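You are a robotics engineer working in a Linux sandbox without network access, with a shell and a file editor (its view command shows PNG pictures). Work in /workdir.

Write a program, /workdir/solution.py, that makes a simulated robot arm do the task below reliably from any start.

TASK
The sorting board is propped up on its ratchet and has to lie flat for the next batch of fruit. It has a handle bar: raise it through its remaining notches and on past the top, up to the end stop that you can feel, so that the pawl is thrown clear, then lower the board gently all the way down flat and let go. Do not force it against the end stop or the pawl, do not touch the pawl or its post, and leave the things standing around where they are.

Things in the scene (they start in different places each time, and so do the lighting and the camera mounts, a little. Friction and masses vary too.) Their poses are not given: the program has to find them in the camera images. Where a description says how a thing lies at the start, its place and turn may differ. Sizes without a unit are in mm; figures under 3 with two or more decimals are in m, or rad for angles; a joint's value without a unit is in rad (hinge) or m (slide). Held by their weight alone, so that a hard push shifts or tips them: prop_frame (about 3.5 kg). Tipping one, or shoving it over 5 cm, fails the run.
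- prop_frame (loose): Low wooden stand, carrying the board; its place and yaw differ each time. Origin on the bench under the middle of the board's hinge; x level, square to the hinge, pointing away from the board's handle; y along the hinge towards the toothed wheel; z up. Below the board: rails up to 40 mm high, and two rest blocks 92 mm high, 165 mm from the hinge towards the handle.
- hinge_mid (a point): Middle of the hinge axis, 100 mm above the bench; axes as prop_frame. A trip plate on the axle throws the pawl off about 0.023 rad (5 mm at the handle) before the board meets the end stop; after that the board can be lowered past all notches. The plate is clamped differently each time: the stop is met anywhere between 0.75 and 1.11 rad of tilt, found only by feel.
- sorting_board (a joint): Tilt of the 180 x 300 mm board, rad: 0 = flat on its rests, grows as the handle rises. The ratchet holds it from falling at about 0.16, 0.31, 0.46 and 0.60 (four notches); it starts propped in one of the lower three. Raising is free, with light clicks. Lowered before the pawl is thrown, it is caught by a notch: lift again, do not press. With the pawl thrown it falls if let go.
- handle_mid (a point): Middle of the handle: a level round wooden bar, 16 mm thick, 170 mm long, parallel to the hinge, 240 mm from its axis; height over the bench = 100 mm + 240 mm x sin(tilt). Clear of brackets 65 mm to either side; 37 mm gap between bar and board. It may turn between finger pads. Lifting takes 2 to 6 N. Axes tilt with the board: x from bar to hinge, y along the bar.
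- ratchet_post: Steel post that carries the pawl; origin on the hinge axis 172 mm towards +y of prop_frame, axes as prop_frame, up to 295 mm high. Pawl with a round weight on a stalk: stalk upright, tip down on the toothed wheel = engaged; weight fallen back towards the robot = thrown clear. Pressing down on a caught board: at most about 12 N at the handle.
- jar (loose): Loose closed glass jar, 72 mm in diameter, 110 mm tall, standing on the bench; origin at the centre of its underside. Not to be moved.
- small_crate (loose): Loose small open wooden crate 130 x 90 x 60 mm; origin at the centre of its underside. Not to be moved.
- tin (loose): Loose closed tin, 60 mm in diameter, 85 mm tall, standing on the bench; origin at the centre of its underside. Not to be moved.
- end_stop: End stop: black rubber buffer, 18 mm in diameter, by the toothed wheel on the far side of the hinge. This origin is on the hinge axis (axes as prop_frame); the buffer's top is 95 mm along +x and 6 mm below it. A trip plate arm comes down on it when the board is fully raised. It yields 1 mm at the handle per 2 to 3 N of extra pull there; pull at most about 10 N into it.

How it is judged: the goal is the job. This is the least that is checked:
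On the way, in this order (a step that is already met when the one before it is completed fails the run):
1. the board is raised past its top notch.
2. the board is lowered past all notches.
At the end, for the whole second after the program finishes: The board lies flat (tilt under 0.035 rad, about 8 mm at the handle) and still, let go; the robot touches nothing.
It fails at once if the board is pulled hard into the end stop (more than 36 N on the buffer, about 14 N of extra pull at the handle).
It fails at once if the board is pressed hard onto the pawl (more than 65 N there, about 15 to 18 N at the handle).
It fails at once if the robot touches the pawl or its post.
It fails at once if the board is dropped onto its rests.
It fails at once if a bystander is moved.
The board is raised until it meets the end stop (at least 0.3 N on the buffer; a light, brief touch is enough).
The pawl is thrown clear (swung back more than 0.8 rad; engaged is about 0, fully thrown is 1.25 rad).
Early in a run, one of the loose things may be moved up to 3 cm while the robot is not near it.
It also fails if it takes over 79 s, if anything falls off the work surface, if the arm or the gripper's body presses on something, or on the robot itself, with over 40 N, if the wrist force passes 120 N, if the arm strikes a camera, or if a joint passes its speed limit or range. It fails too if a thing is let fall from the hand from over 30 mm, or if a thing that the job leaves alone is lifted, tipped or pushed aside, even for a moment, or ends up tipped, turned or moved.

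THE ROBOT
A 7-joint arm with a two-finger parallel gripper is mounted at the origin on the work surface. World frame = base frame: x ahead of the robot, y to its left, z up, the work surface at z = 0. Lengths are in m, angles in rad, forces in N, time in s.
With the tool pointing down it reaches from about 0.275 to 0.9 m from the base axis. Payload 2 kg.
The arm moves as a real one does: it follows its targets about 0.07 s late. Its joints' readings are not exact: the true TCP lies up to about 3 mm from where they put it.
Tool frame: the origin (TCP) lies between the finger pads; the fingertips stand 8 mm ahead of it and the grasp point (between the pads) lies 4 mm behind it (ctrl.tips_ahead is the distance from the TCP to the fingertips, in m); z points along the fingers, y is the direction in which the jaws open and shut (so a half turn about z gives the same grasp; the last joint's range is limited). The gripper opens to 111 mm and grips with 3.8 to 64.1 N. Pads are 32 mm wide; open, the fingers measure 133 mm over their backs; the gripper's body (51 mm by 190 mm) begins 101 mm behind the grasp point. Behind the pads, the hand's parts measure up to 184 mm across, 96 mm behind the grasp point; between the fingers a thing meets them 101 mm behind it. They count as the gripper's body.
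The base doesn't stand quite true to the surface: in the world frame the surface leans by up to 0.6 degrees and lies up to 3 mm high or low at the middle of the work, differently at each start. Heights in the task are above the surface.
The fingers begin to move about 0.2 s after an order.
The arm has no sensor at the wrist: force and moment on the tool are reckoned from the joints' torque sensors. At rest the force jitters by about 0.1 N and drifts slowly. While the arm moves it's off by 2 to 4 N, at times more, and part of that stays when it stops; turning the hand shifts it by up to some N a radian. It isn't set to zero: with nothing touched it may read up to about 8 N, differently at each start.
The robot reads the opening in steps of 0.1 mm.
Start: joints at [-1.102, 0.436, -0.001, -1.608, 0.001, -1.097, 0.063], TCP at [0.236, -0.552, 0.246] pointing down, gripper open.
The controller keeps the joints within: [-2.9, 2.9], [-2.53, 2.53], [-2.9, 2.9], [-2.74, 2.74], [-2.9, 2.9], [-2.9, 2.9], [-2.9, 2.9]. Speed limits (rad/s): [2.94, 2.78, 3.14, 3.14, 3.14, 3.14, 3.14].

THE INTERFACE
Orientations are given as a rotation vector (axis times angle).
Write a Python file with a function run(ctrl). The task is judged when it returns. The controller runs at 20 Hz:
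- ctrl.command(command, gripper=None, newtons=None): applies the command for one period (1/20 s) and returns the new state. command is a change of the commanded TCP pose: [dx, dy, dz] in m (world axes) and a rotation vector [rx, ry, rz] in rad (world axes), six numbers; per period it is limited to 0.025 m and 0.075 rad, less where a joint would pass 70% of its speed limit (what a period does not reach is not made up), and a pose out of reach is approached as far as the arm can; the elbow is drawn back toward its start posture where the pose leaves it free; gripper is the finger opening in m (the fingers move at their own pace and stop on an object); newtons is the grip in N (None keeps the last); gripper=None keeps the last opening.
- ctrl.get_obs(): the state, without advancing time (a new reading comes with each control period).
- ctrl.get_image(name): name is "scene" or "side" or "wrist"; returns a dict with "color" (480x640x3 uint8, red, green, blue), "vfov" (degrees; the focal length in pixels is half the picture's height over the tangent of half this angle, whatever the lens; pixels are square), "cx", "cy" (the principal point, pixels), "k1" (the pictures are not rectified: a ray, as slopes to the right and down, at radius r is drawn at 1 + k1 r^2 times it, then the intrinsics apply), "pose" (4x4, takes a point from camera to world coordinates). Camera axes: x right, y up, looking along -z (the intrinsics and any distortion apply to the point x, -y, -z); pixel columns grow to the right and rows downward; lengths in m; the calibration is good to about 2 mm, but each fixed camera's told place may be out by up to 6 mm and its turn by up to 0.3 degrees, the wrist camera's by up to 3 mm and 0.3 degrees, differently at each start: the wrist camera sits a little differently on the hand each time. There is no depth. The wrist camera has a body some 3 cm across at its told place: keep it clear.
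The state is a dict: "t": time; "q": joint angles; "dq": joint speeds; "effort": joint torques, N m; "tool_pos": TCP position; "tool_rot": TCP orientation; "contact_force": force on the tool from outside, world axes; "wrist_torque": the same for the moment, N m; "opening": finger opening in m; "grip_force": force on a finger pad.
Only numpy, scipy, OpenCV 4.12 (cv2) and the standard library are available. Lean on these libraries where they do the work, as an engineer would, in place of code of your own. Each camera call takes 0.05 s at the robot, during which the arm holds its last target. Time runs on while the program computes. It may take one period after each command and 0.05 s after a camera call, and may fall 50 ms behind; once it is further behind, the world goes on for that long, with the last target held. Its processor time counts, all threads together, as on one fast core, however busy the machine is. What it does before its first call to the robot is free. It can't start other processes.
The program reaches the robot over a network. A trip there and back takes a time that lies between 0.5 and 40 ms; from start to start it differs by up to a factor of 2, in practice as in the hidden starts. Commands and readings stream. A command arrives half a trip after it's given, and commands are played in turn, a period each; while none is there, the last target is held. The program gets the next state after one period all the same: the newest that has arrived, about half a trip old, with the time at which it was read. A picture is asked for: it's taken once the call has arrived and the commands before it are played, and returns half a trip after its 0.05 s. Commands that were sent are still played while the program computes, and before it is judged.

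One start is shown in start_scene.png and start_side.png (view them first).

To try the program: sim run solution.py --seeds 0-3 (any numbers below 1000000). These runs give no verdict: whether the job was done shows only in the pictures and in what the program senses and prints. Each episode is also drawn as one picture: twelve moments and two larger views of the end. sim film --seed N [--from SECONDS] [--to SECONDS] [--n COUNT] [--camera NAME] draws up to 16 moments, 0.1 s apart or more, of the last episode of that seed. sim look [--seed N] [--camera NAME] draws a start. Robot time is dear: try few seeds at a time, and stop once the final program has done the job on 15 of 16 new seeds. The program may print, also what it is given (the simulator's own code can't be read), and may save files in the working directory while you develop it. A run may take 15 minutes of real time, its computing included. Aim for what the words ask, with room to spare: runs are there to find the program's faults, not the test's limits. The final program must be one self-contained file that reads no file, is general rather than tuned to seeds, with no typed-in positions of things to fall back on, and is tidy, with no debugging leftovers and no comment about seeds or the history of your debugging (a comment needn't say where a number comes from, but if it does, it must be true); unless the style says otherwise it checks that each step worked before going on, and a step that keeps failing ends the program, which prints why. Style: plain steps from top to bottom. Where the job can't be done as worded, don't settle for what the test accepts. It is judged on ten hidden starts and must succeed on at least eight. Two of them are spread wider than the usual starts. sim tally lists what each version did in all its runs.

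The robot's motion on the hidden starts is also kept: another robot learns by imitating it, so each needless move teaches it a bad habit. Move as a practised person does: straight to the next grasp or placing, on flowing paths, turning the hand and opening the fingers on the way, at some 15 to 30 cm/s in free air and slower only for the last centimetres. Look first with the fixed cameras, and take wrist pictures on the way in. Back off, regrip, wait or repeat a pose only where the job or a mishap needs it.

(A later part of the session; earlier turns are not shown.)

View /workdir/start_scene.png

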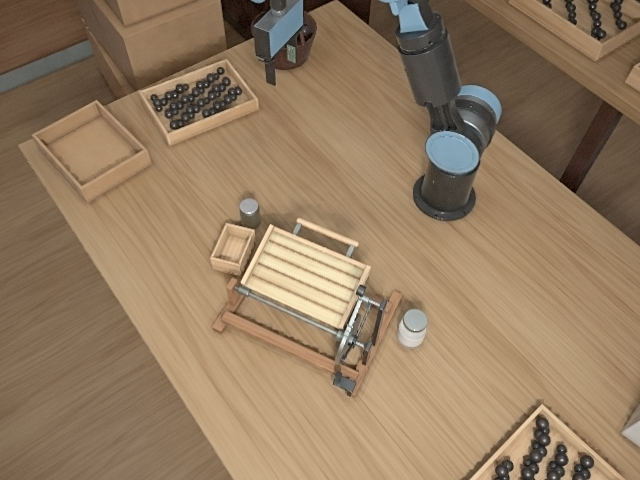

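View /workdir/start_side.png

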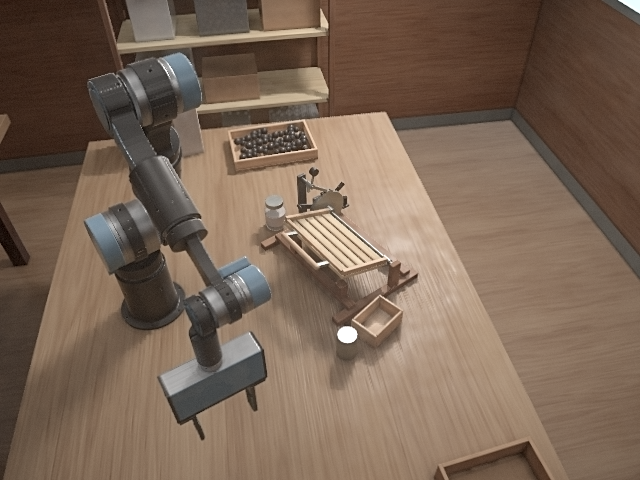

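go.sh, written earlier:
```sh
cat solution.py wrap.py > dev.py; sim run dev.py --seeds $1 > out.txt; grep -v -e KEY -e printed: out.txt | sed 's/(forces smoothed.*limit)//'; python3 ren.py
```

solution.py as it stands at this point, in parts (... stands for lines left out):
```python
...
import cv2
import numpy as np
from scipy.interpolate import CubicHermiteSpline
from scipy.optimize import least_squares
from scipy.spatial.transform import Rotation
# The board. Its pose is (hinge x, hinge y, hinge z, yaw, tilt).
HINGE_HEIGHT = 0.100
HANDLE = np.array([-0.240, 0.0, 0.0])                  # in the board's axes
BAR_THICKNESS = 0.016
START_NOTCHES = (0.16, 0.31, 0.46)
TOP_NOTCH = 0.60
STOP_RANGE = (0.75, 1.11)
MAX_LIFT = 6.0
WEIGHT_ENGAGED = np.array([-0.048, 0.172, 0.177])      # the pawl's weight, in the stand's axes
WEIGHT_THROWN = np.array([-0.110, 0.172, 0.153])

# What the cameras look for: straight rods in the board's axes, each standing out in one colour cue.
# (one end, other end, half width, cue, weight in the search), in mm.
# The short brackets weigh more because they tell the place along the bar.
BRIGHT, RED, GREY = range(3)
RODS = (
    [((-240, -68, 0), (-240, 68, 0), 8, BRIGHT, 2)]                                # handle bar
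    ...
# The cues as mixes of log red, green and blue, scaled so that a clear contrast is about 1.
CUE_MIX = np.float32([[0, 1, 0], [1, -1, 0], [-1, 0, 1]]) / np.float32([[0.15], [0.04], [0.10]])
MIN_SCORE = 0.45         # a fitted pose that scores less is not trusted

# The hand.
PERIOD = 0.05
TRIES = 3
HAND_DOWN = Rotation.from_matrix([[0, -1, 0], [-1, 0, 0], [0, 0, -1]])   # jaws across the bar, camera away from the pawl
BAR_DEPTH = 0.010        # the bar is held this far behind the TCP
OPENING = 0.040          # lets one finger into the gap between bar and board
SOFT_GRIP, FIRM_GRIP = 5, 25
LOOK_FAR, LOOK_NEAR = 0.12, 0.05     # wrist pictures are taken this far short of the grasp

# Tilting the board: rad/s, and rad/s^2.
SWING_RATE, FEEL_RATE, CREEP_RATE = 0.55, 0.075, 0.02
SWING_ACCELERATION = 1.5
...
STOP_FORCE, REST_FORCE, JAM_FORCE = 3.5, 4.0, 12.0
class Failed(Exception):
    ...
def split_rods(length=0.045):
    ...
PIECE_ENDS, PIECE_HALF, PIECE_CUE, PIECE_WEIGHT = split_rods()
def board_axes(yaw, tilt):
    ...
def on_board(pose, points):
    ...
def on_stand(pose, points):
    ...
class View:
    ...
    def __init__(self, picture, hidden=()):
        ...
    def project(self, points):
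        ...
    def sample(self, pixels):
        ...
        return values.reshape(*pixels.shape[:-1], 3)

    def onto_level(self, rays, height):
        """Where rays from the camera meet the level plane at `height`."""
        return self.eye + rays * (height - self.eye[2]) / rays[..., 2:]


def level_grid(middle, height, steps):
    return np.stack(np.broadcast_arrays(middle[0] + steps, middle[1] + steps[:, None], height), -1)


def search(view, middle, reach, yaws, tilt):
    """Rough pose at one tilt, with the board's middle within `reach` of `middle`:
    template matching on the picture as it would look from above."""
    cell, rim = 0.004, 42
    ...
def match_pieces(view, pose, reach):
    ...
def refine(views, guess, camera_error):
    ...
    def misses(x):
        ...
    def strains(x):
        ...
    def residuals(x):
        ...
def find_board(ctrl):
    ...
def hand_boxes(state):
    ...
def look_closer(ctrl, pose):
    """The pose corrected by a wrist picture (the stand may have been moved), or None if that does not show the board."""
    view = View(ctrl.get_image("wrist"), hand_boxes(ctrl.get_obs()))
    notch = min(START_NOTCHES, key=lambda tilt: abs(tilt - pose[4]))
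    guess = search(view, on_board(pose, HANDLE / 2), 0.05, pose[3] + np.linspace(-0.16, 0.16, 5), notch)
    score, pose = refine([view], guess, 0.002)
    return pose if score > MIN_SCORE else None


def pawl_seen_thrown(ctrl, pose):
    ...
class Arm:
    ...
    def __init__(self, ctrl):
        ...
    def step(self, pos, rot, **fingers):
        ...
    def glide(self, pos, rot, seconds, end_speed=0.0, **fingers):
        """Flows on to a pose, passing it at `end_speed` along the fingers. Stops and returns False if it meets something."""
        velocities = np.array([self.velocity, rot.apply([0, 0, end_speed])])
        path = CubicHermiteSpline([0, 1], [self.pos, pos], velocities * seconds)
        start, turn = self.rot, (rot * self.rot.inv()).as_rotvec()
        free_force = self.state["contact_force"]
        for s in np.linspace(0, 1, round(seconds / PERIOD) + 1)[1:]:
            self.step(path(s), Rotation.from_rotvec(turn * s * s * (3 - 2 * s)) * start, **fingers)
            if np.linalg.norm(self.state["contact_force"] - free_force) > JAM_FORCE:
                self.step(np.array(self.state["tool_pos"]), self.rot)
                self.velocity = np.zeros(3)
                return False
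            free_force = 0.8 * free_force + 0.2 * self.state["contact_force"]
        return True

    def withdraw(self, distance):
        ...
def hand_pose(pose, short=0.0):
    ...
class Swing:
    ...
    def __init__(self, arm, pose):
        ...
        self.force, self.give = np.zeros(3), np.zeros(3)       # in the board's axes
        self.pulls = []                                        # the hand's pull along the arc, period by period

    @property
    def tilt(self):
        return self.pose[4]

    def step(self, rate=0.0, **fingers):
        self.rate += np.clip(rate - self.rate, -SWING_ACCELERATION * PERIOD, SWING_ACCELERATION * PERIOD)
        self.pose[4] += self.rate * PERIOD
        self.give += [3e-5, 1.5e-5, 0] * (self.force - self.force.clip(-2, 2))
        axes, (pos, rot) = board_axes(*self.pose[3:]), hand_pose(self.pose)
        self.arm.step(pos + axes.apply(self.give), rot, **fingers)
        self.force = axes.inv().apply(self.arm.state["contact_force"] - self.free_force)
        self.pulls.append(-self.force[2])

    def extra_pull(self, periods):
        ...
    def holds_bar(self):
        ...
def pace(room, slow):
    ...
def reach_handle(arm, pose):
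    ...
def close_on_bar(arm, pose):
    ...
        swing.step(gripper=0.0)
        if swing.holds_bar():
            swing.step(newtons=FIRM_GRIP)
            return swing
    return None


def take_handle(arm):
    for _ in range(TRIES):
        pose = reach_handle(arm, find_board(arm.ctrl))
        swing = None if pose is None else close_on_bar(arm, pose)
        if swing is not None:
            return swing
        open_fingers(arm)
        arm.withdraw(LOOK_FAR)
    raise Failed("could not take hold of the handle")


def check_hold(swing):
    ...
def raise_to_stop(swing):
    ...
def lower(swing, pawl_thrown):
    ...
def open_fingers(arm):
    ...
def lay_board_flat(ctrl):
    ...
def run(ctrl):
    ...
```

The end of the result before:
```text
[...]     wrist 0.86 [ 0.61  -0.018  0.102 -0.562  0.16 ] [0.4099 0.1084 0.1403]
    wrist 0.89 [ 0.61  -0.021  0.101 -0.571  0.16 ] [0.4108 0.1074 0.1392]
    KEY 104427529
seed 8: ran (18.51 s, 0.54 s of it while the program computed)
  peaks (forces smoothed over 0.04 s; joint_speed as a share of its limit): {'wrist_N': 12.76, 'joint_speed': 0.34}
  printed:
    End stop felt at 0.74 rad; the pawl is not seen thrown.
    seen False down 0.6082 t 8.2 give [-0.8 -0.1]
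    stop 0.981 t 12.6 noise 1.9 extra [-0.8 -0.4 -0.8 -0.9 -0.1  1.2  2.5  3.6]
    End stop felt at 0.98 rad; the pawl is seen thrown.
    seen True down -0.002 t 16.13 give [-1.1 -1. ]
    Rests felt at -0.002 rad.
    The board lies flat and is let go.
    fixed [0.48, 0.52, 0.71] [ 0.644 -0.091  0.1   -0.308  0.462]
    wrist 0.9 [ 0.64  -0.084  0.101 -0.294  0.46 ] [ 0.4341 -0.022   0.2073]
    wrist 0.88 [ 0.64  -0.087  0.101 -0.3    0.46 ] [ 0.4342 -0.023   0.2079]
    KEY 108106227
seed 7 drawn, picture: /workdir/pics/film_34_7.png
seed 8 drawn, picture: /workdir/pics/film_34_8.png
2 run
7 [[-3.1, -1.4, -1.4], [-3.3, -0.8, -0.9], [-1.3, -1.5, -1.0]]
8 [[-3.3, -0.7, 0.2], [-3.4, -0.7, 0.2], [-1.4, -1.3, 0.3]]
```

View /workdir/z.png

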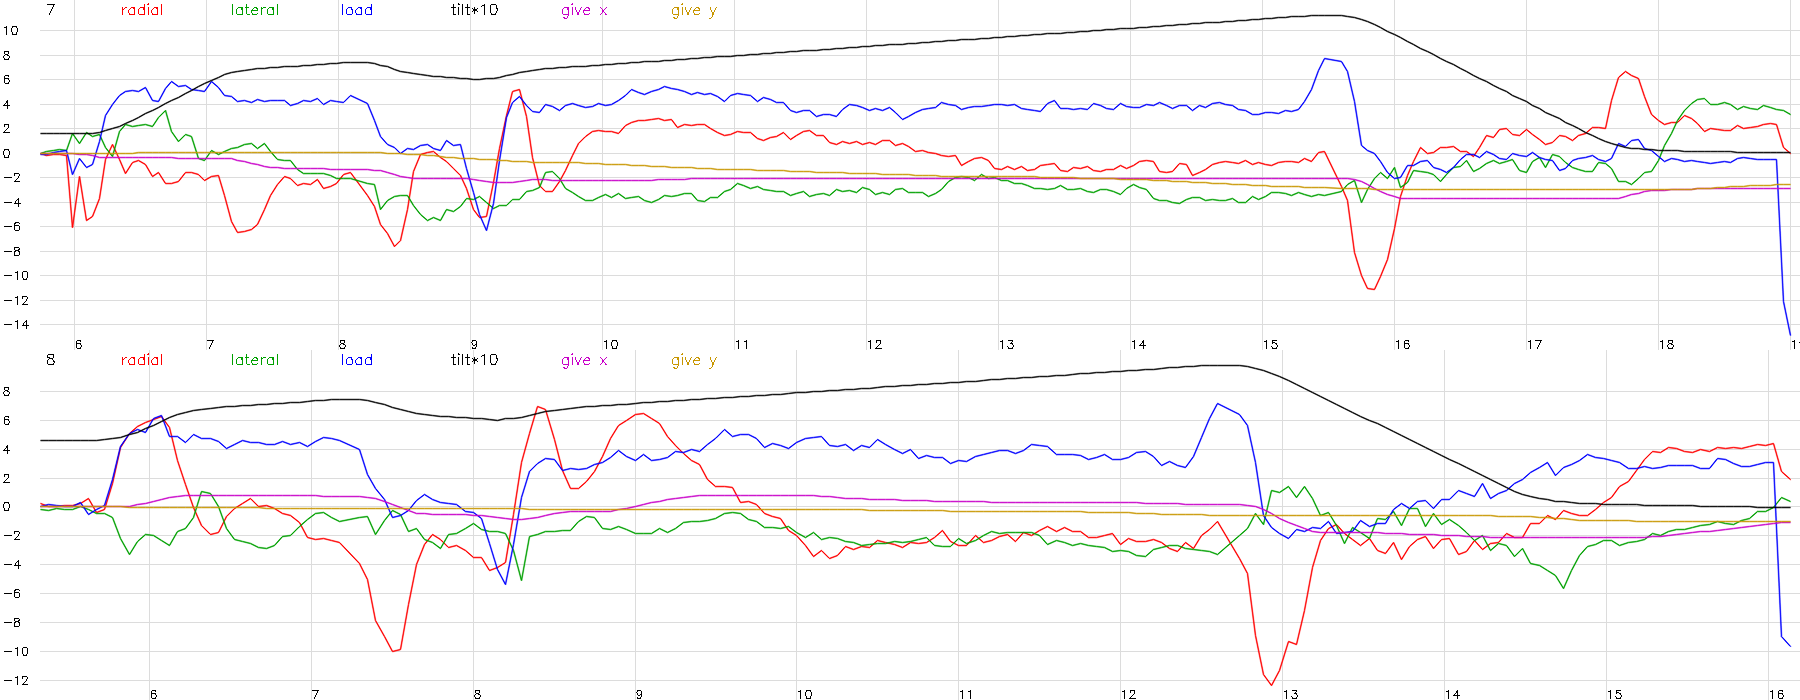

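```bash
cd /workdir; python3 - <<'E'
import re
s=open('solution.py').read()
L=s.split('\n')
for i,l in enumerate(L):
    m=re.match(r'(    (?:\+ )?\[\(\(.*\])\s+(# .*)',l)
    if m: L[i]=m[1].ljust(83)+m[2]
s='\n'.join(L)
s=s.replace("MAX_LIFT = 6.0\n","MAX_LIFT = 6.0                                         # most force that lifting takes\n")
s=s.replace("""HAND_DOWN = Rotation.from_matrix([[0, -1, 0], [-1, 0, 0], [0, 0, -1]])   # jaws across the bar, camera away from the pawl""","""# Fingers down, jaws across the bar, camera on the side away from the pawl.
HAND_DOWN = Rotation.from_matrix([[0, -1, 0], [-1, 0, 0], [0, 0, -1]])""")
s=s.replace('''    """The pose corrected by a wrist picture (the stand may have been moved), or None if that does not show the board."""''','''    """The pose corrected by a wrist picture (the stand may have been moved), or None if the board is not in it."""''')
s=s.replace('''        """Flows on to a pose, passing it at `end_speed` along the fingers. Stops and returns False if it meets something."""''','''        """Flows on to a pose, passing it at `end_speed` along the fingers.
        Stops and returns False if the hand meets something."""''')
s=s.replace("    def step(self, rate=0.0, **fingers):\n",'''    def step(self, rate=0.0, **fingers):
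        """One period on the arc, easing towards the tilting rate asked for."""
''')
s=s.replace("def take_handle(arm):\n",'''def take_handle(arm):
    """Finds and grips the handle. After a miss it backs off and looks afresh."""
''')
s=s.replace("def level_grid(middle, height, steps):\n",'''def level_grid(middle, height, steps):
    """A level square of world points round `middle`."""
''')
open('solution.py','w').write(s)
E
sed -n '1,52p;215,420p' solution.py; awk 'length>120' solution.py; sim run solution.py --seeds 100-103
```

```text
"""Lays the sorting board flat: takes its handle, raises it to the end stop, which throws the pawl clear,
lowers it onto its rests and lets go. Lengths in m, angles in rad, forces in N."""
import cv2
import numpy as np
from scipy.interpolate import CubicHermiteSpline
from scipy.optimize import least_squares
from scipy.spatial.transform import Rotation

# The board. Its pose is (hinge x, hinge y, hinge z, yaw, tilt).
HINGE_HEIGHT = 0.100
HANDLE = np.array([-0.240, 0.0, 0.0])                  # in the board's axes
BAR_THICKNESS = 0.016
START_NOTCHES = (0.16, 0.31, 0.46)
TOP_NOTCH = 0.60
STOP_RANGE = (0.75, 1.11)
MAX_LIFT = 6.0                                         # most force that lifting takes
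WEIGHT_ENGAGED = np.array([-0.048, 0.172, 0.177])      # the pawl's weight, in the stand's axes
WEIGHT_THROWN = np.array([-0.110, 0.172, 0.153])

# What the cameras look for: straight rods in the board's axes, each standing out in one colour cue.
# (one end, other end, half width, cue, weight in the search), in mm.
# The short brackets weigh more because they tell the place along the bar.
BRIGHT, RED, GREY = range(3)
RODS = (
    [((-240, -68, 0), (-240, 68, 0), 8, BRIGHT, 2)]                                # handle bar
    + [((x, -125, 6), (x, 125, 6), 3, RED, 1) for x in (-51, -86, -121, -156)]     # ribs
    + [((-190, y, 18), (-20, y, 18), 5, BRIGHT, 1) for y in (-144, 144)]           # side rims
    + [((-228, y, 0), (-202, y, 0), 6, GREY, 6) for y in (-78, 78)]                # brackets
    + [((0, -125, 0), (0, 125, 0), 6, GREY, 1)]                                    # axle
)
# The cues as mixes of log red, green and blue, scaled so that a clear contrast is about 1.
CUE_MIX = np.float32([[0, 1, 0], [1, -1, 0], [-1, 0, 1]]) / np.float32([[0.15], [0.04], [0.10]])
MIN_SCORE = 0.45         # a fitted pose that scores less is not trusted

# The hand.
PERIOD = 0.05
TRIES = 3
# Fingers down, jaws across the bar, camera on the side away from the pawl.
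HAND_DOWN = Rotation.from_matrix([[0, -1, 0], [-1, 0, 0], [0, 0, -1]])
BAR_DEPTH = 0.010        # the bar is held this far behind the TCP
OPENING = 0.040          # lets one finger into the gap between bar and board
SOFT_GRIP, FIRM_GRIP = 5, 25
LOOK_FAR, LOOK_NEAR = 0.12, 0.05     # wrist pictures are taken this far short of the grasp

# Tilting the board: rad/s, and rad/s^2.
SWING_RATE, FEEL_RATE, CREEP_RATE = 0.55, 0.075, 0.02
SWING_ACCELERATION = 1.5

# Changes of force that tell a contact. The touch on the end stop is light: some 7 N there shift the stand.
STOP_FORCE, REST_FORCE, JAM_FORCE = 3.5, 4.0, 12.0


    return pose if score > MIN_SCORE else None


def pawl_seen_thrown(ctrl, pose):
    """Whether the scene camera shows steel where the thrown pawl's weight lies. The engaged weight's place
    gives the colour of steel to compare with: it shows either that weight or the thrown pawl's arm."""
    view = View(ctrl.get_image("scene"))
    spots = [on_stand(pose, weight) for weight in (WEIGHT_THROWN, WEIGHT_ENGAGED)]
    patches = [view.sample(view.project(level_grid(spot, spot[2], np.linspace(-0.018, 0.018, 13)))) for spot in spots]
    grey, steel = (np.percentile(patch[..., GREY], 95) for patch in patches)
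    return grey > steel - 0.8


# ---------------------------------------------------------------- moving

class Arm:
    """Keeps the commanded TCP pose and the newest state."""

    def __init__(self, ctrl):
        self.ctrl, self.state = ctrl, ctrl.get_obs()
        self.pos, self.rot = np.array(self.state["tool_pos"]), Rotation.from_rotvec(self.state["tool_rot"])
        self.velocity = np.zeros(3)

    def step(self, pos, rot, **fingers):
        self.state = self.ctrl.command(np.r_[pos - self.pos, (rot * self.rot.inv()).as_rotvec()], **fingers)
        self.velocity, self.pos, self.rot = (pos - self.pos) / PERIOD, pos, rot

    def glide(self, pos, rot, seconds, end_speed=0.0, **fingers):
        """Flows on to a pose, passing it at `end_speed` along the fingers.
        Stops and returns False if the hand meets something."""
        velocities = np.array([self.velocity, rot.apply([0, 0, end_speed])])
        path = CubicHermiteSpline([0, 1], [self.pos, pos], velocities * seconds)
        start, turn = self.rot, (rot * self.rot.inv()).as_rotvec()
        free_force = self.state["contact_force"]
        for s in np.linspace(0, 1, round(seconds / PERIOD) + 1)[1:]:
            self.step(path(s), Rotation.from_rotvec(turn * s * s * (3 - 2 * s)) * start, **fingers)
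            if np.linalg.norm(self.state["contact_force"] - free_force) > JAM_FORCE:
                self.step(np.array(self.state["tool_pos"]), self.rot)
                self.velocity = np.zeros(3)
                return False
            free_force = 0.8 * free_force + 0.2 * self.state["contact_force"]
        return True

    def withdraw(self, distance):
        """Backs off along the fingers."""
        return self.glide(self.pos - self.rot.apply([0, 0, distance]), self.rot, 0.4 + distance / 0.25)


def hand_pose(pose, short=0.0):
    """TCP pose for holding the handle, or `short` of that along the fingers. The hand turns with the board
    as far as the arm comfortably allows; the bar turns between the pads for the rest."""
    distance = np.linalg.norm(on_stand(pose, HANDLE)[:2])
    lean = 0.65 * pose[4] - np.interp(distance, [0.38, 0.52], [0.0, 0.2])
    rot = board_axes(pose[3], lean) * HAND_DOWN
    return on_board(pose, HANDLE) + rot.apply([0, 0, BAR_DEPTH - short]), rot


class Swing:
    """Carries the handle on its arc about the hinge, giving way to forces across the arc."""

    def __init__(self, arm, pose):
        self.arm, self.pose, self.rate = arm, pose.copy(), 0.0
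        self.free_force = arm.state["contact_force"]
        self.force, self.give = np.zeros(3), np.zeros(3)       # in the board's axes
        self.pulls = []                                        # the hand's pull along the arc, period by period

    @property
    def tilt(self):
        return self.pose[4]

    def step(self, rate=0.0, **fingers):
        """One period on the arc, easing towards the tilting rate asked for."""
        self.rate += np.clip(rate - self.rate, -SWING_ACCELERATION * PERIOD, SWING_ACCELERATION * PERIOD)
        self.pose[4] += self.rate * PERIOD
        self.give += [3e-5, 1.5e-5, 0] * (self.force - self.force.clip(-2, 2))
        axes, (pos, rot) = board_axes(*self.pose[3:]), hand_pose(self.pose)
        self.arm.step(pos + axes.apply(self.give), rot, **fingers)
        self.force = axes.inv().apply(self.arm.state["contact_force"] - self.free_force)
        self.pulls.append(-self.force[2])

    def extra_pull(self, periods):
        """How much harder the hand pulls than it did over the last `periods`; negative if it bears down."""
        return self.pulls[-1] - np.median(self.pulls[-periods:-3]) if len(self.pulls) > 5 else 0.0

    def holds_bar(self):
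        state = self.arm.state
        return abs(state["opening"] - BAR_THICKNESS) < 0.002 and state["grip_force"] > SOFT_GRIP / 2


def pace(room, slow):
    """The rate from which the swing can ease down to `slow` within `room` rad."""
    return min(SWING_RATE, slow + 4.0 * max(room, 0))


# ---------------------------------------------------------------- the steps

def reach_handle(arm, pose):
    """Brings the open fingers round the bar, looking twice on the way in. Returns the board's pose, or None."""
    pos, rot = hand_pose(pose, LOOK_FAR)
    seconds = 0.6 + np.linalg.norm(pos - arm.pos) / 0.28
    if not arm.glide(pos, rot, seconds, 0.10, gripper=OPENING, newtons=SOFT_GRIP):
        return None
    pose = look_closer(arm.ctrl, pose)
    if pose is None or not arm.glide(*hand_pose(pose, LOOK_NEAR), 0.75, 0.07):
        return None
    pose = look_closer(arm.ctrl, pose)
    if pose is None or not arm.glide(*hand_pose(pose), 0.9):
        return None
    return pose


def close_on_bar(arm, pose):
    """Closes softly, letting the hand centre itself on the bar, then grips. Returns the swing, or None."""
    for opening in (0.030, 0.025, 0.021):      # the fingers start late: meanwhile the force reading settles
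        arm.step(arm.pos, arm.rot, gripper=opening)
    swing = Swing(arm, pose)
    for opening in np.linspace(0.018, 0.009, 4):
        swing.step(gripper=opening)
    for _ in range(40):
        swing.step(gripper=0.0)
        if swing.holds_bar():
            swing.step(newtons=FIRM_GRIP)
            return swing
    return None


def take_handle(arm):
    """Finds and grips the handle. After a miss it backs off and looks afresh."""
    for _ in range(TRIES):
        pose = reach_handle(arm, find_board(arm.ctrl))
        swing = None if pose is None else close_on_bar(arm, pose)
        if swing is not None:
            return swing
        open_fingers(arm)
        arm.withdraw(LOOK_FAR)
    raise Failed("could not take hold of the handle")


def check_hold(swing):
    if not swing.holds_bar():
        raise Failed("the bar slipped from the fingers")


def raise_to_stop(swing):
    """Swings up through the notches, then feels on for the end stop, easing off as the buffer builds up force."""
    feel_from = STOP_RANGE[0] - 0.06
    while swing.tilt < feel_from:
        swing.step(pace(feel_from - swing.tilt, FEEL_RATE))
        check_hold(swing)
        if swing.pulls[-1] > MAX_LIFT + JAM_FORCE:
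            raise Failed("the board jams below the end stop")
    swing.pulls.clear()
    while (extra := swing.extra_pull(30)) < STOP_FORCE:
        swing.step(FEEL_RATE * np.interp(extra, [1.2, 2.8], [1.0, 0.4]))
        check_hold(swing)
        if swing.tilt > STOP_RANGE[1] + 0.07:
            raise Failed("no end stop was felt")
    swing.rate = 0.0


def lower(swing, pawl_thrown):
    """Lowers the board from the end stop until something bears it, and returns whether that is its rests.
    Unless the pawl is known to be thrown, it feels its way past the top notch, where the pawl would catch it."""
    off_buffer = swing.tilt - 0.05
    while swing.tilt > off_buffer:
        swing.step(-SWING_RATE)
    swing.pulls.clear()
    while swing.tilt > -0.05:
        if pawl_thrown or swing.tilt < TOP_NOTCH - 0.05:
            room, slow = swing.tilt - 0.016, CREEP_RATE
        else:
            room, slow = swing.tilt - TOP_NOTCH - 0.025, FEEL_RATE
        swing.step(-pace(room, slow))
        check_hold(swing)
        if -swing.extra_pull(10) > (REST_FORCE if room < 0.02 else JAM_FORCE):
            swing.pose[4] -= 2 * swing.rate * PERIOD       # takes back what the lagging arm has yet to press
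            swing.rate = 0.0
            swing.step()
            return swing.tilt < START_NOTCHES[0] / 2
    raise Failed("the board did not meet its rests")


def open_fingers(arm):
    for _ in range(30):
        arm.step(arm.pos, arm.rot, gripper=OPENING)
        if arm.state["opening"] > OPENING - 0.01:
            return
    raise Failed("the fingers do not open")


def lay_board_flat(ctrl):
    arm = Arm(ctrl)
    swing = take_handle(arm)
    for _ in range(TRIES):
        raise_to_stop(swing)
        thrown = pawl_seen_thrown(ctrl, swing.pose)
        print(f"End stop felt at {swing.tilt:.2f} rad; the pawl is {'seen' if thrown else 'not seen'} thrown.")
        if lower(swing, thrown):
            break
    else:
        raise Failed("the pawl keeps catching the board")
    print(f"Rests felt at {swing.tilt:.3f} rad.")
    open_fingers(arm)
    if not arm.withdraw(0.07):
        raise Failed("the hand met something as it left the handle")

        matches = [match_pieces(view, x[:5] + [*shift, 0, 0], reach) for view, shift in zip(views, x[5:].reshape(-1, 3))]
seed 100: ran (14.73 s, 0.47 s of it while the program computed)
  peaks (forces smoothed over 0.04 s; joint_speed as a share of its limit): {'wrist_N': 12.54, 'joint_speed': 0.29}
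  printed:
    End stop felt at 0.86 rad; the pawl is seen thrown.
    Rests felt at -0.002 rad.
    The board lies flat and is let go.
seed 101: ran (14.22 s, 0.53 s of it while the program computed)
  peaks (forces smoothed over 0.04 s; joint_speed as a share of its limit): {'wrist_N': 10.74, 'joint_speed': 0.24}
  printed:
    End stop felt at 0.83 rad; the pawl is seen thrown.
    Rests felt at 0.004 rad.
    The board lies flat and is let go.
seed 102: ran (13.93 s, 0.49 s of it while the program computed)
  peaks (forces smoothed over 0.04 s; joint_speed as a share of its limit): {'wrist_N': 11.83, 'joint_speed': 0.26}
  printed:
    End stop felt at 0.83 rad; the pawl is seen thrown.
    Rests felt at 0.001 rad.
    The board lies flat and is let go.
seed 103: ran (16.27 s, 0.46 s of it while the program computed)
  peaks (forces smoothed over 0.04 s; joint_speed as a share of its limit): {'wrist_N': 13.54, 'joint_speed': 0.25}
  printed:
    End stop felt at 1.04 rad; the pawl is seen thrown.
    Rests felt at 0.001 rad.
    The board lies flat and is let go.
seed 100 drawn, picture: /workdir/pics/film_38_100.png
seed 101 drawn, picture: /workdir/pics/film_38_101.png
seed 102 drawn, picture: /workdir/pics/film_38_102.png
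seed 103 drawn, picture: /workdir/pics/film_38_103.png
4 run
```

View /workdir/pics/film_38_103.png

```bash
cd /workdir; sim run solution.py --seeds 104-109 | grep -v printed: | sed 's/(forces smoothed.*limit)//'
```

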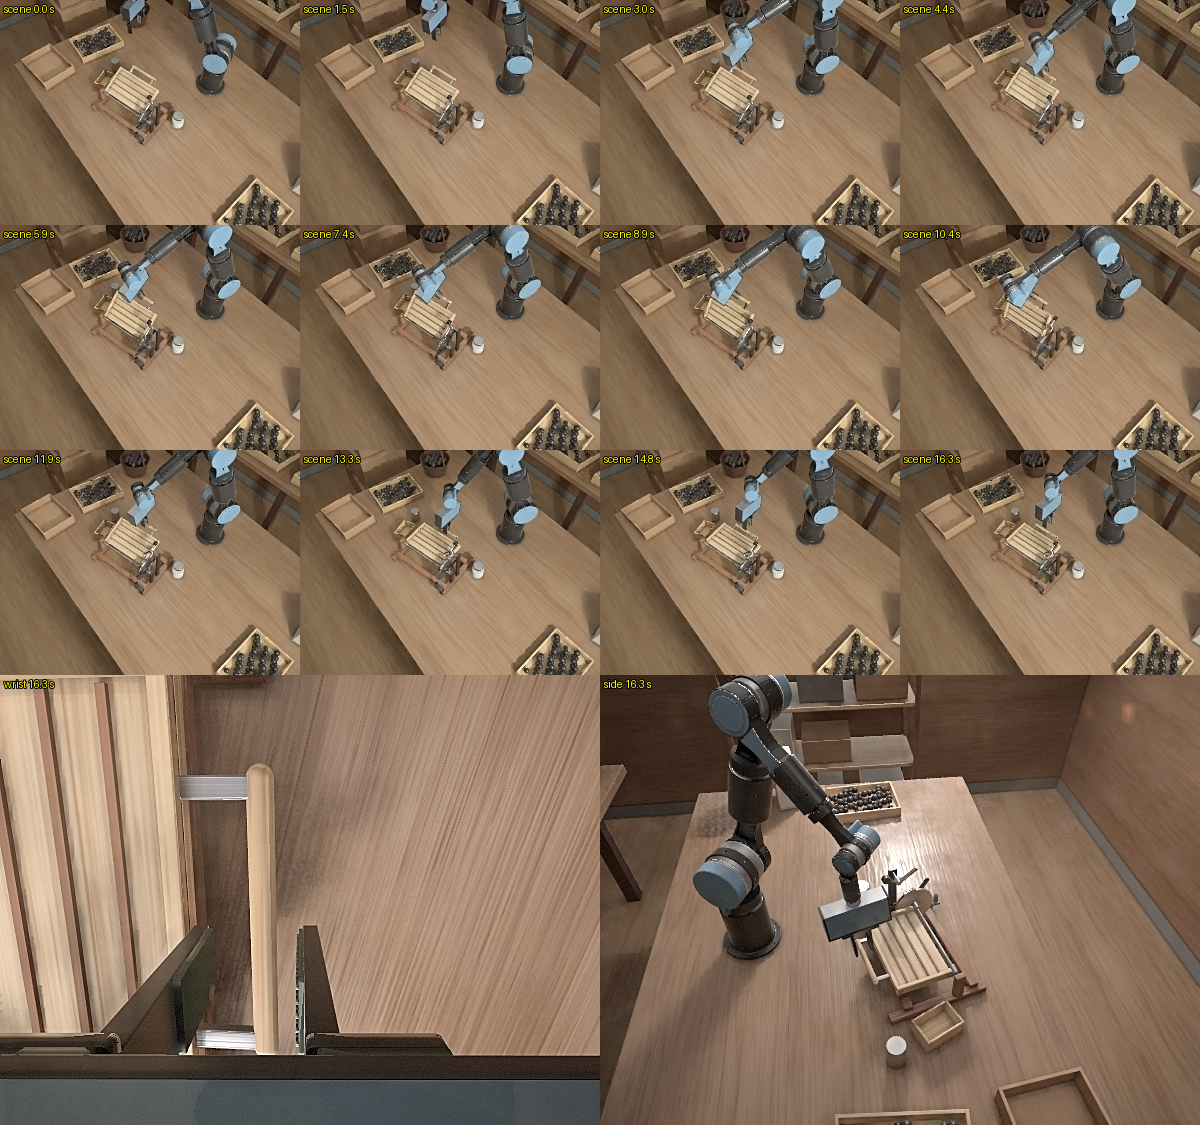

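```text
seed 104: ran (15.01 s, 0.5 s of it while the program computed)
  peaks : {'wrist_N': 11.9, 'joint_speed': 0.32}
    End stop felt at 0.88 rad; the pawl is seen thrown.
    Rests felt at -0.001 rad.
    The board lies flat and is let go.
seed 105: ran (14.36 s, 0.57 s of it while the program computed)
  peaks : {'wrist_N': 13.1, 'joint_speed': 0.36}
    End stop felt at 0.84 rad; the pawl is seen thrown.
    Rests felt at 0.004 rad.
    The board lies flat and is let go.
seed 106: ran (16.57 s, 0.6 s of it while the program computed)
  peaks : {'wrist_N': 12.69, 'joint_speed': 0.34}
    End stop felt at 1.02 rad; the pawl is seen thrown.
    Rests felt at -0.003 rad.
    The board lies flat and is let go.
seed 107: ran (16.82 s, 0.57 s of it while the program computed)
  peaks : {'wrist_N': 12.4, 'joint_speed': 0.27}
    End stop felt at 0.99 rad; the pawl is seen thrown.
    Rests felt at -0.002 rad.
    The board lies flat and is let go.
seed 108: ran (16.07 s, 0.61 s of it while the program computed)
  peaks : {'wrist_N': 14.56, 'joint_speed': 0.34}
    End stop felt at 0.97 rad; the pawl is seen thrown.
    Rests felt at 0.017 rad.
    The board lies flat and is let go.
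seed 109: ran (17.21 s, 0.53 s of it while the program computed)
  peaks : {'wrist_N': 14.46, 'joint_speed': 0.32}
    End stop felt at 1.08 rad; the pawl is seen thrown.
    Rests felt at 0.014 rad.
    The board lies flat and is let go.
seed 104 drawn, picture: /workdir/pics/film_44_104.png
seed 105 drawn, picture: /workdir/pics/film_44_105.png
seed 106 drawn, picture: /workdir/pics/film_44_106.png
seed 107 drawn, picture: /workdir/pics/film_44_107.png
seed 108 drawn, picture: /workdir/pics/film_44_108.png
seed 109 drawn, picture: /workdir/pics/film_44_109.png
6 run
```

```bash
cd /workdir; sim run solution.py --seeds 110-115 | grep -v printed: | sed 's/(forces smoothed.*limit)//'; python3 - <<'E'
import cv2,glob,numpy as np
A=[];B=[]
for s in range(100,116):
    im=cv2.imread(glob.glob(f'pics/film_*_{s}.png')[0])
    a=im[675+140:675+400,600+170:600+450].copy();cv2.putText(a,str(s),(3,15),0,.5,(0,255,255));A.append(cv2.resize(a,None,fx=1.6,fy=1.6,interpolation=cv2.INTER_CUBIC))
    f,l=im[50:200,60:230],im[500:650,960:1130];B.append(cv2.resize(np.hstack([f,cv2.absdiff(f,l)*3//1 if 0 else np.clip(cv2.absdiff(f,l).astype(int)*3,0,255).astype('u1')]),None,fx=1.4,fy=1.4))
for n,T in (('z',A),('z2',B)): cv2.imwrite(n+'.png',np.vstack([np.hstack(T[i:i+4]) for i in range(0,16,4)]))
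E
```

View /workdir/z.png

View /workdir/z2.png

```text
seed 110: ran (17.72 s, 0.57 s of it while the program computed)
  peaks : {'wrist_N': 15.33, 'joint_speed': 0.31}
    End stop felt at 1.11 rad; the pawl is seen thrown.
    Rests felt at 0.018 rad.
    The board lies flat and is let go.
seed 111: ran (14.03 s, 0.59 s of it while the program computed)
  peaks : {'wrist_N': 12.55, 'joint_speed': 0.22}
    End stop felt at 0.85 rad; the pawl is seen thrown.
    Rests felt at 0.007 rad.
    The board lies flat and is let go.
seed 112: ran (14.7 s, 0.6 s of it while the program computed)
  peaks : {'wrist_N': 11.08, 'joint_speed': 0.38}
    End stop felt at 0.86 rad; the pawl is seen thrown.
    Rests felt at 0.009 rad.
    The board lies flat and is let go.
seed 113: ran (15.83 s, 0.53 s of it while the program computed)
  peaks : {'wrist_N': 12.96, 'joint_speed': 0.29}
    End stop felt at 0.95 rad; the pawl is seen thrown.
    Rests felt at 0.001 rad.
    The board lies flat and is let go.
seed 114: ran (16.25 s, 0.59 s of it while the program computed)
  peaks : {'wrist_N': 13.77, 'joint_speed': 0.28}
    End stop felt at 0.98 rad; the pawl is seen thrown.
    Rests felt at 0.005 rad.
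    The board lies flat and is let go.
seed 115: ran (15.8 s, 0.56 s of it while the program computed)
  peaks : {'wrist_N': 17.12, 'joint_speed': 0.22}
    End stop felt at 0.92 rad; the pawl is not seen thrown.
    Rests felt at 0.016 rad.
    The board lies flat and is let go.
seed 110 drawn, picture: /workdir/pics/film_50_110.png
seed 111 drawn, picture: /workdir/pics/film_50_111.png
seed 112 drawn, picture: /workdir/pics/film_50_112.png
seed 113 drawn, picture: /workdir/pics/film_50_113.png
seed 114 drawn, picture: /workdir/pics/film_50_114.png
seed 115 drawn, picture: /workdir/pics/film_50_115.png
6 run
```

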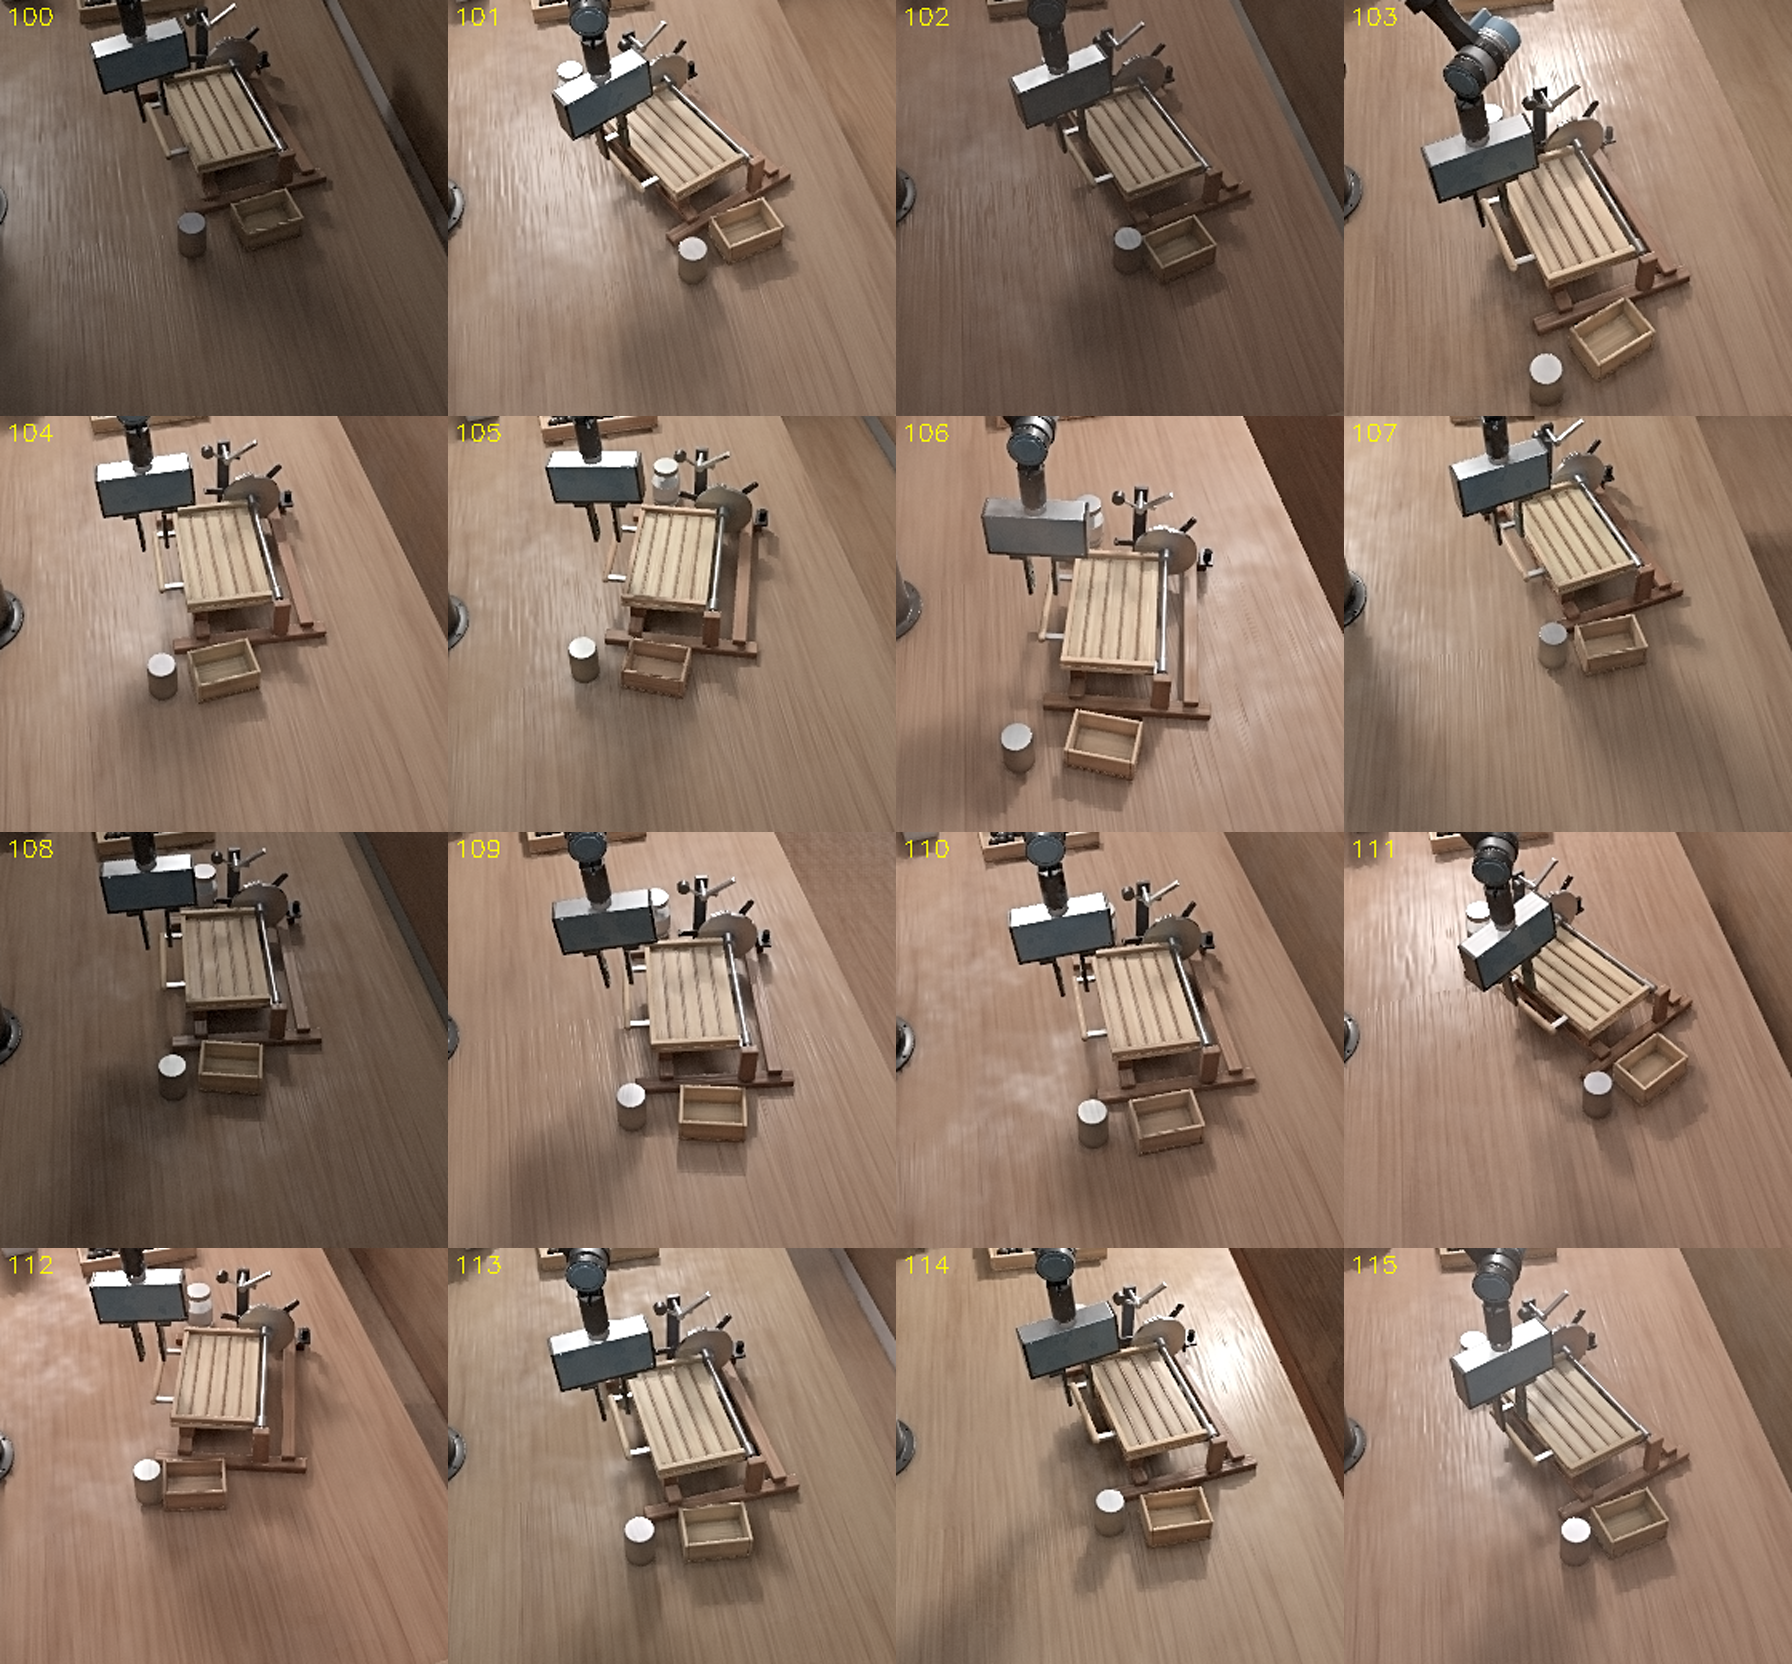

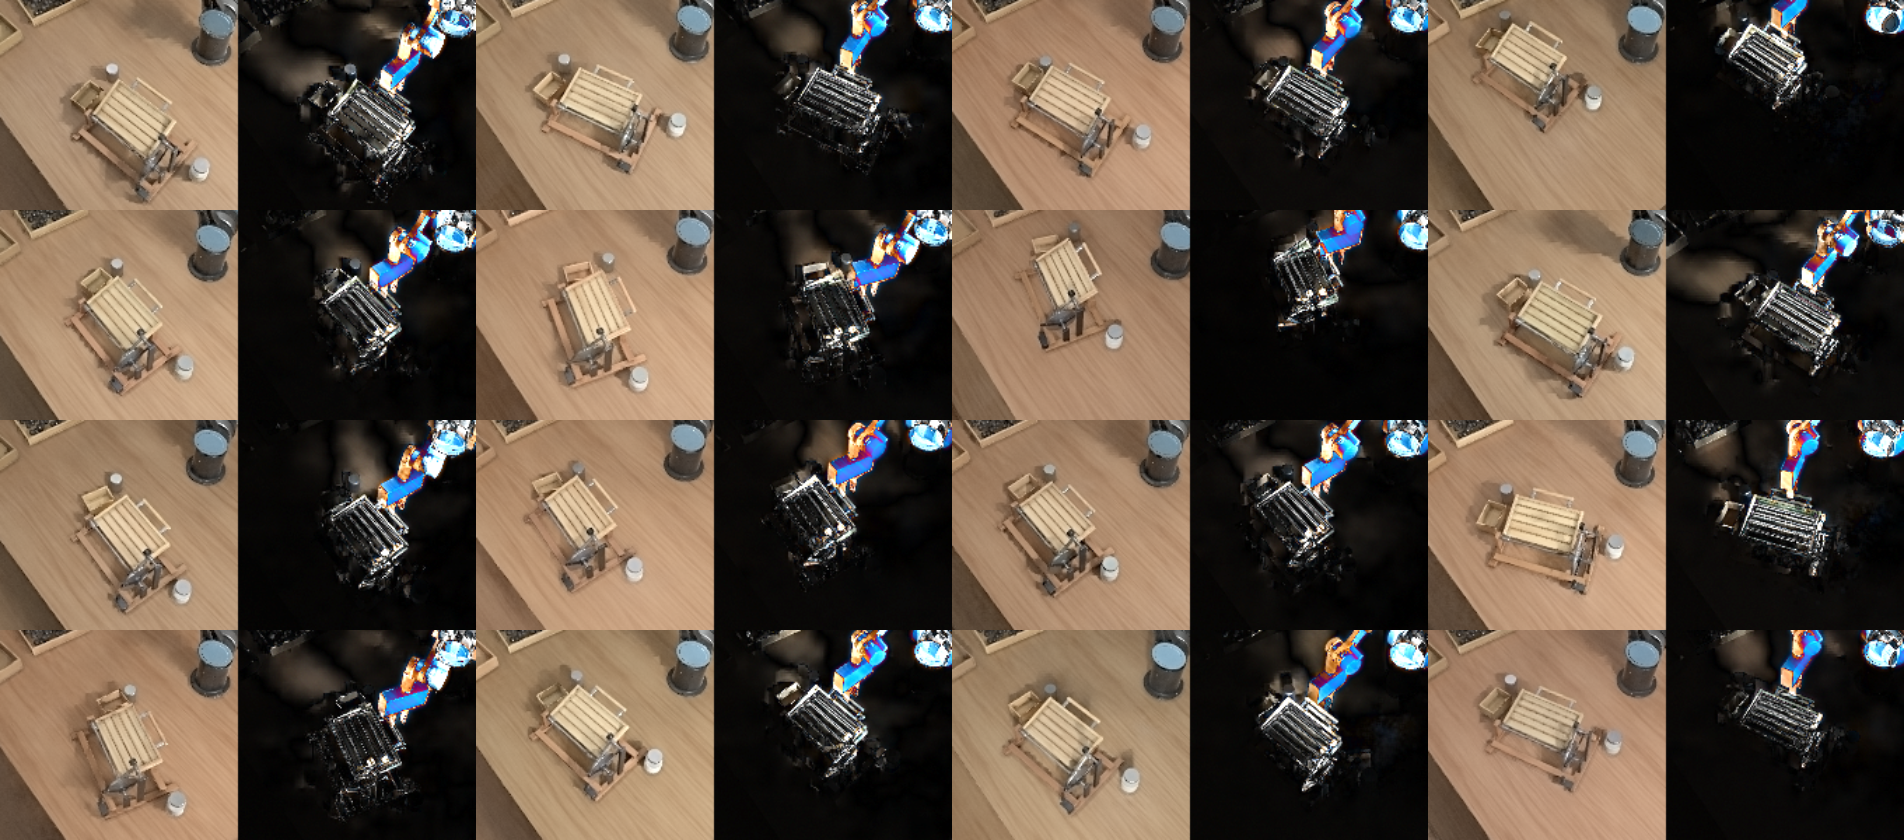

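```bash
cd /workdir; sim tally | tail -30; grep -n -i -E "seed|open\(|pickle|debug" solution.py; mkdir -p dev && mv cap.py dev.py fault.py hover.py kin.* mot.py p*.py ren.py t*.py v0.py vis.py wrap.py go.sh out.txt P?.pkl m_*.png z*.png data dev/; ls
```

```text
version 1, cap.py: 1 runs, on seeds 0; peak wrist force 0 N, highest fall 0 mm, largest shift of a thing to be left alone 0 mm
version 2, cap.py: 11 runs, on seeds 1-11; peak wrist force 0 N, highest fall 0 mm, largest shift of a thing to be left alone 0 mm
version 3, cap.py: 10 runs, on seeds 1-10; peak wrist force 0 N, highest fall 0 mm, largest shift of a thing to be left alone 0 mm
version 4, hover.py: 1 runs, on seeds 1; peak wrist force 0 N, highest fall 0 mm, largest shift of a thing to be left alone 0 mm
version 5, dev.py: 1 runs, on seeds 1; peak wrist force 39 N, highest fall 0 mm, largest shift of a thing to be left alone 0 mm
version 6, dev.py: 3 runs, on seeds 7-9; peak wrist force 25 N, highest fall 0 mm, largest shift of a thing to be left alone 0 mm
version 7, dev.py: 4 runs, on seeds 8-11; peak wrist force 16 N, highest fall 0 mm, largest shift of a thing to be left alone 0 mm
version 8, dev.py: 1 runs, on seeds 11; peak wrist force 48 N, highest fall 0 mm, largest shift of a thing to be left alone 0 mm
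version 9, dev.py: 2 runs, on seeds 7-8; peak wrist force 14 N, highest fall 0 mm, largest shift of a thing to be left alone 0 mm
version 10, solution.py as it stands: 16 runs, on seeds 100-115; peak wrist force 17 N, highest fall 0 mm, largest shift of a thing to be left alone 0 mm
dev
pics
solution.py
start_scene.png
start_side.png
```

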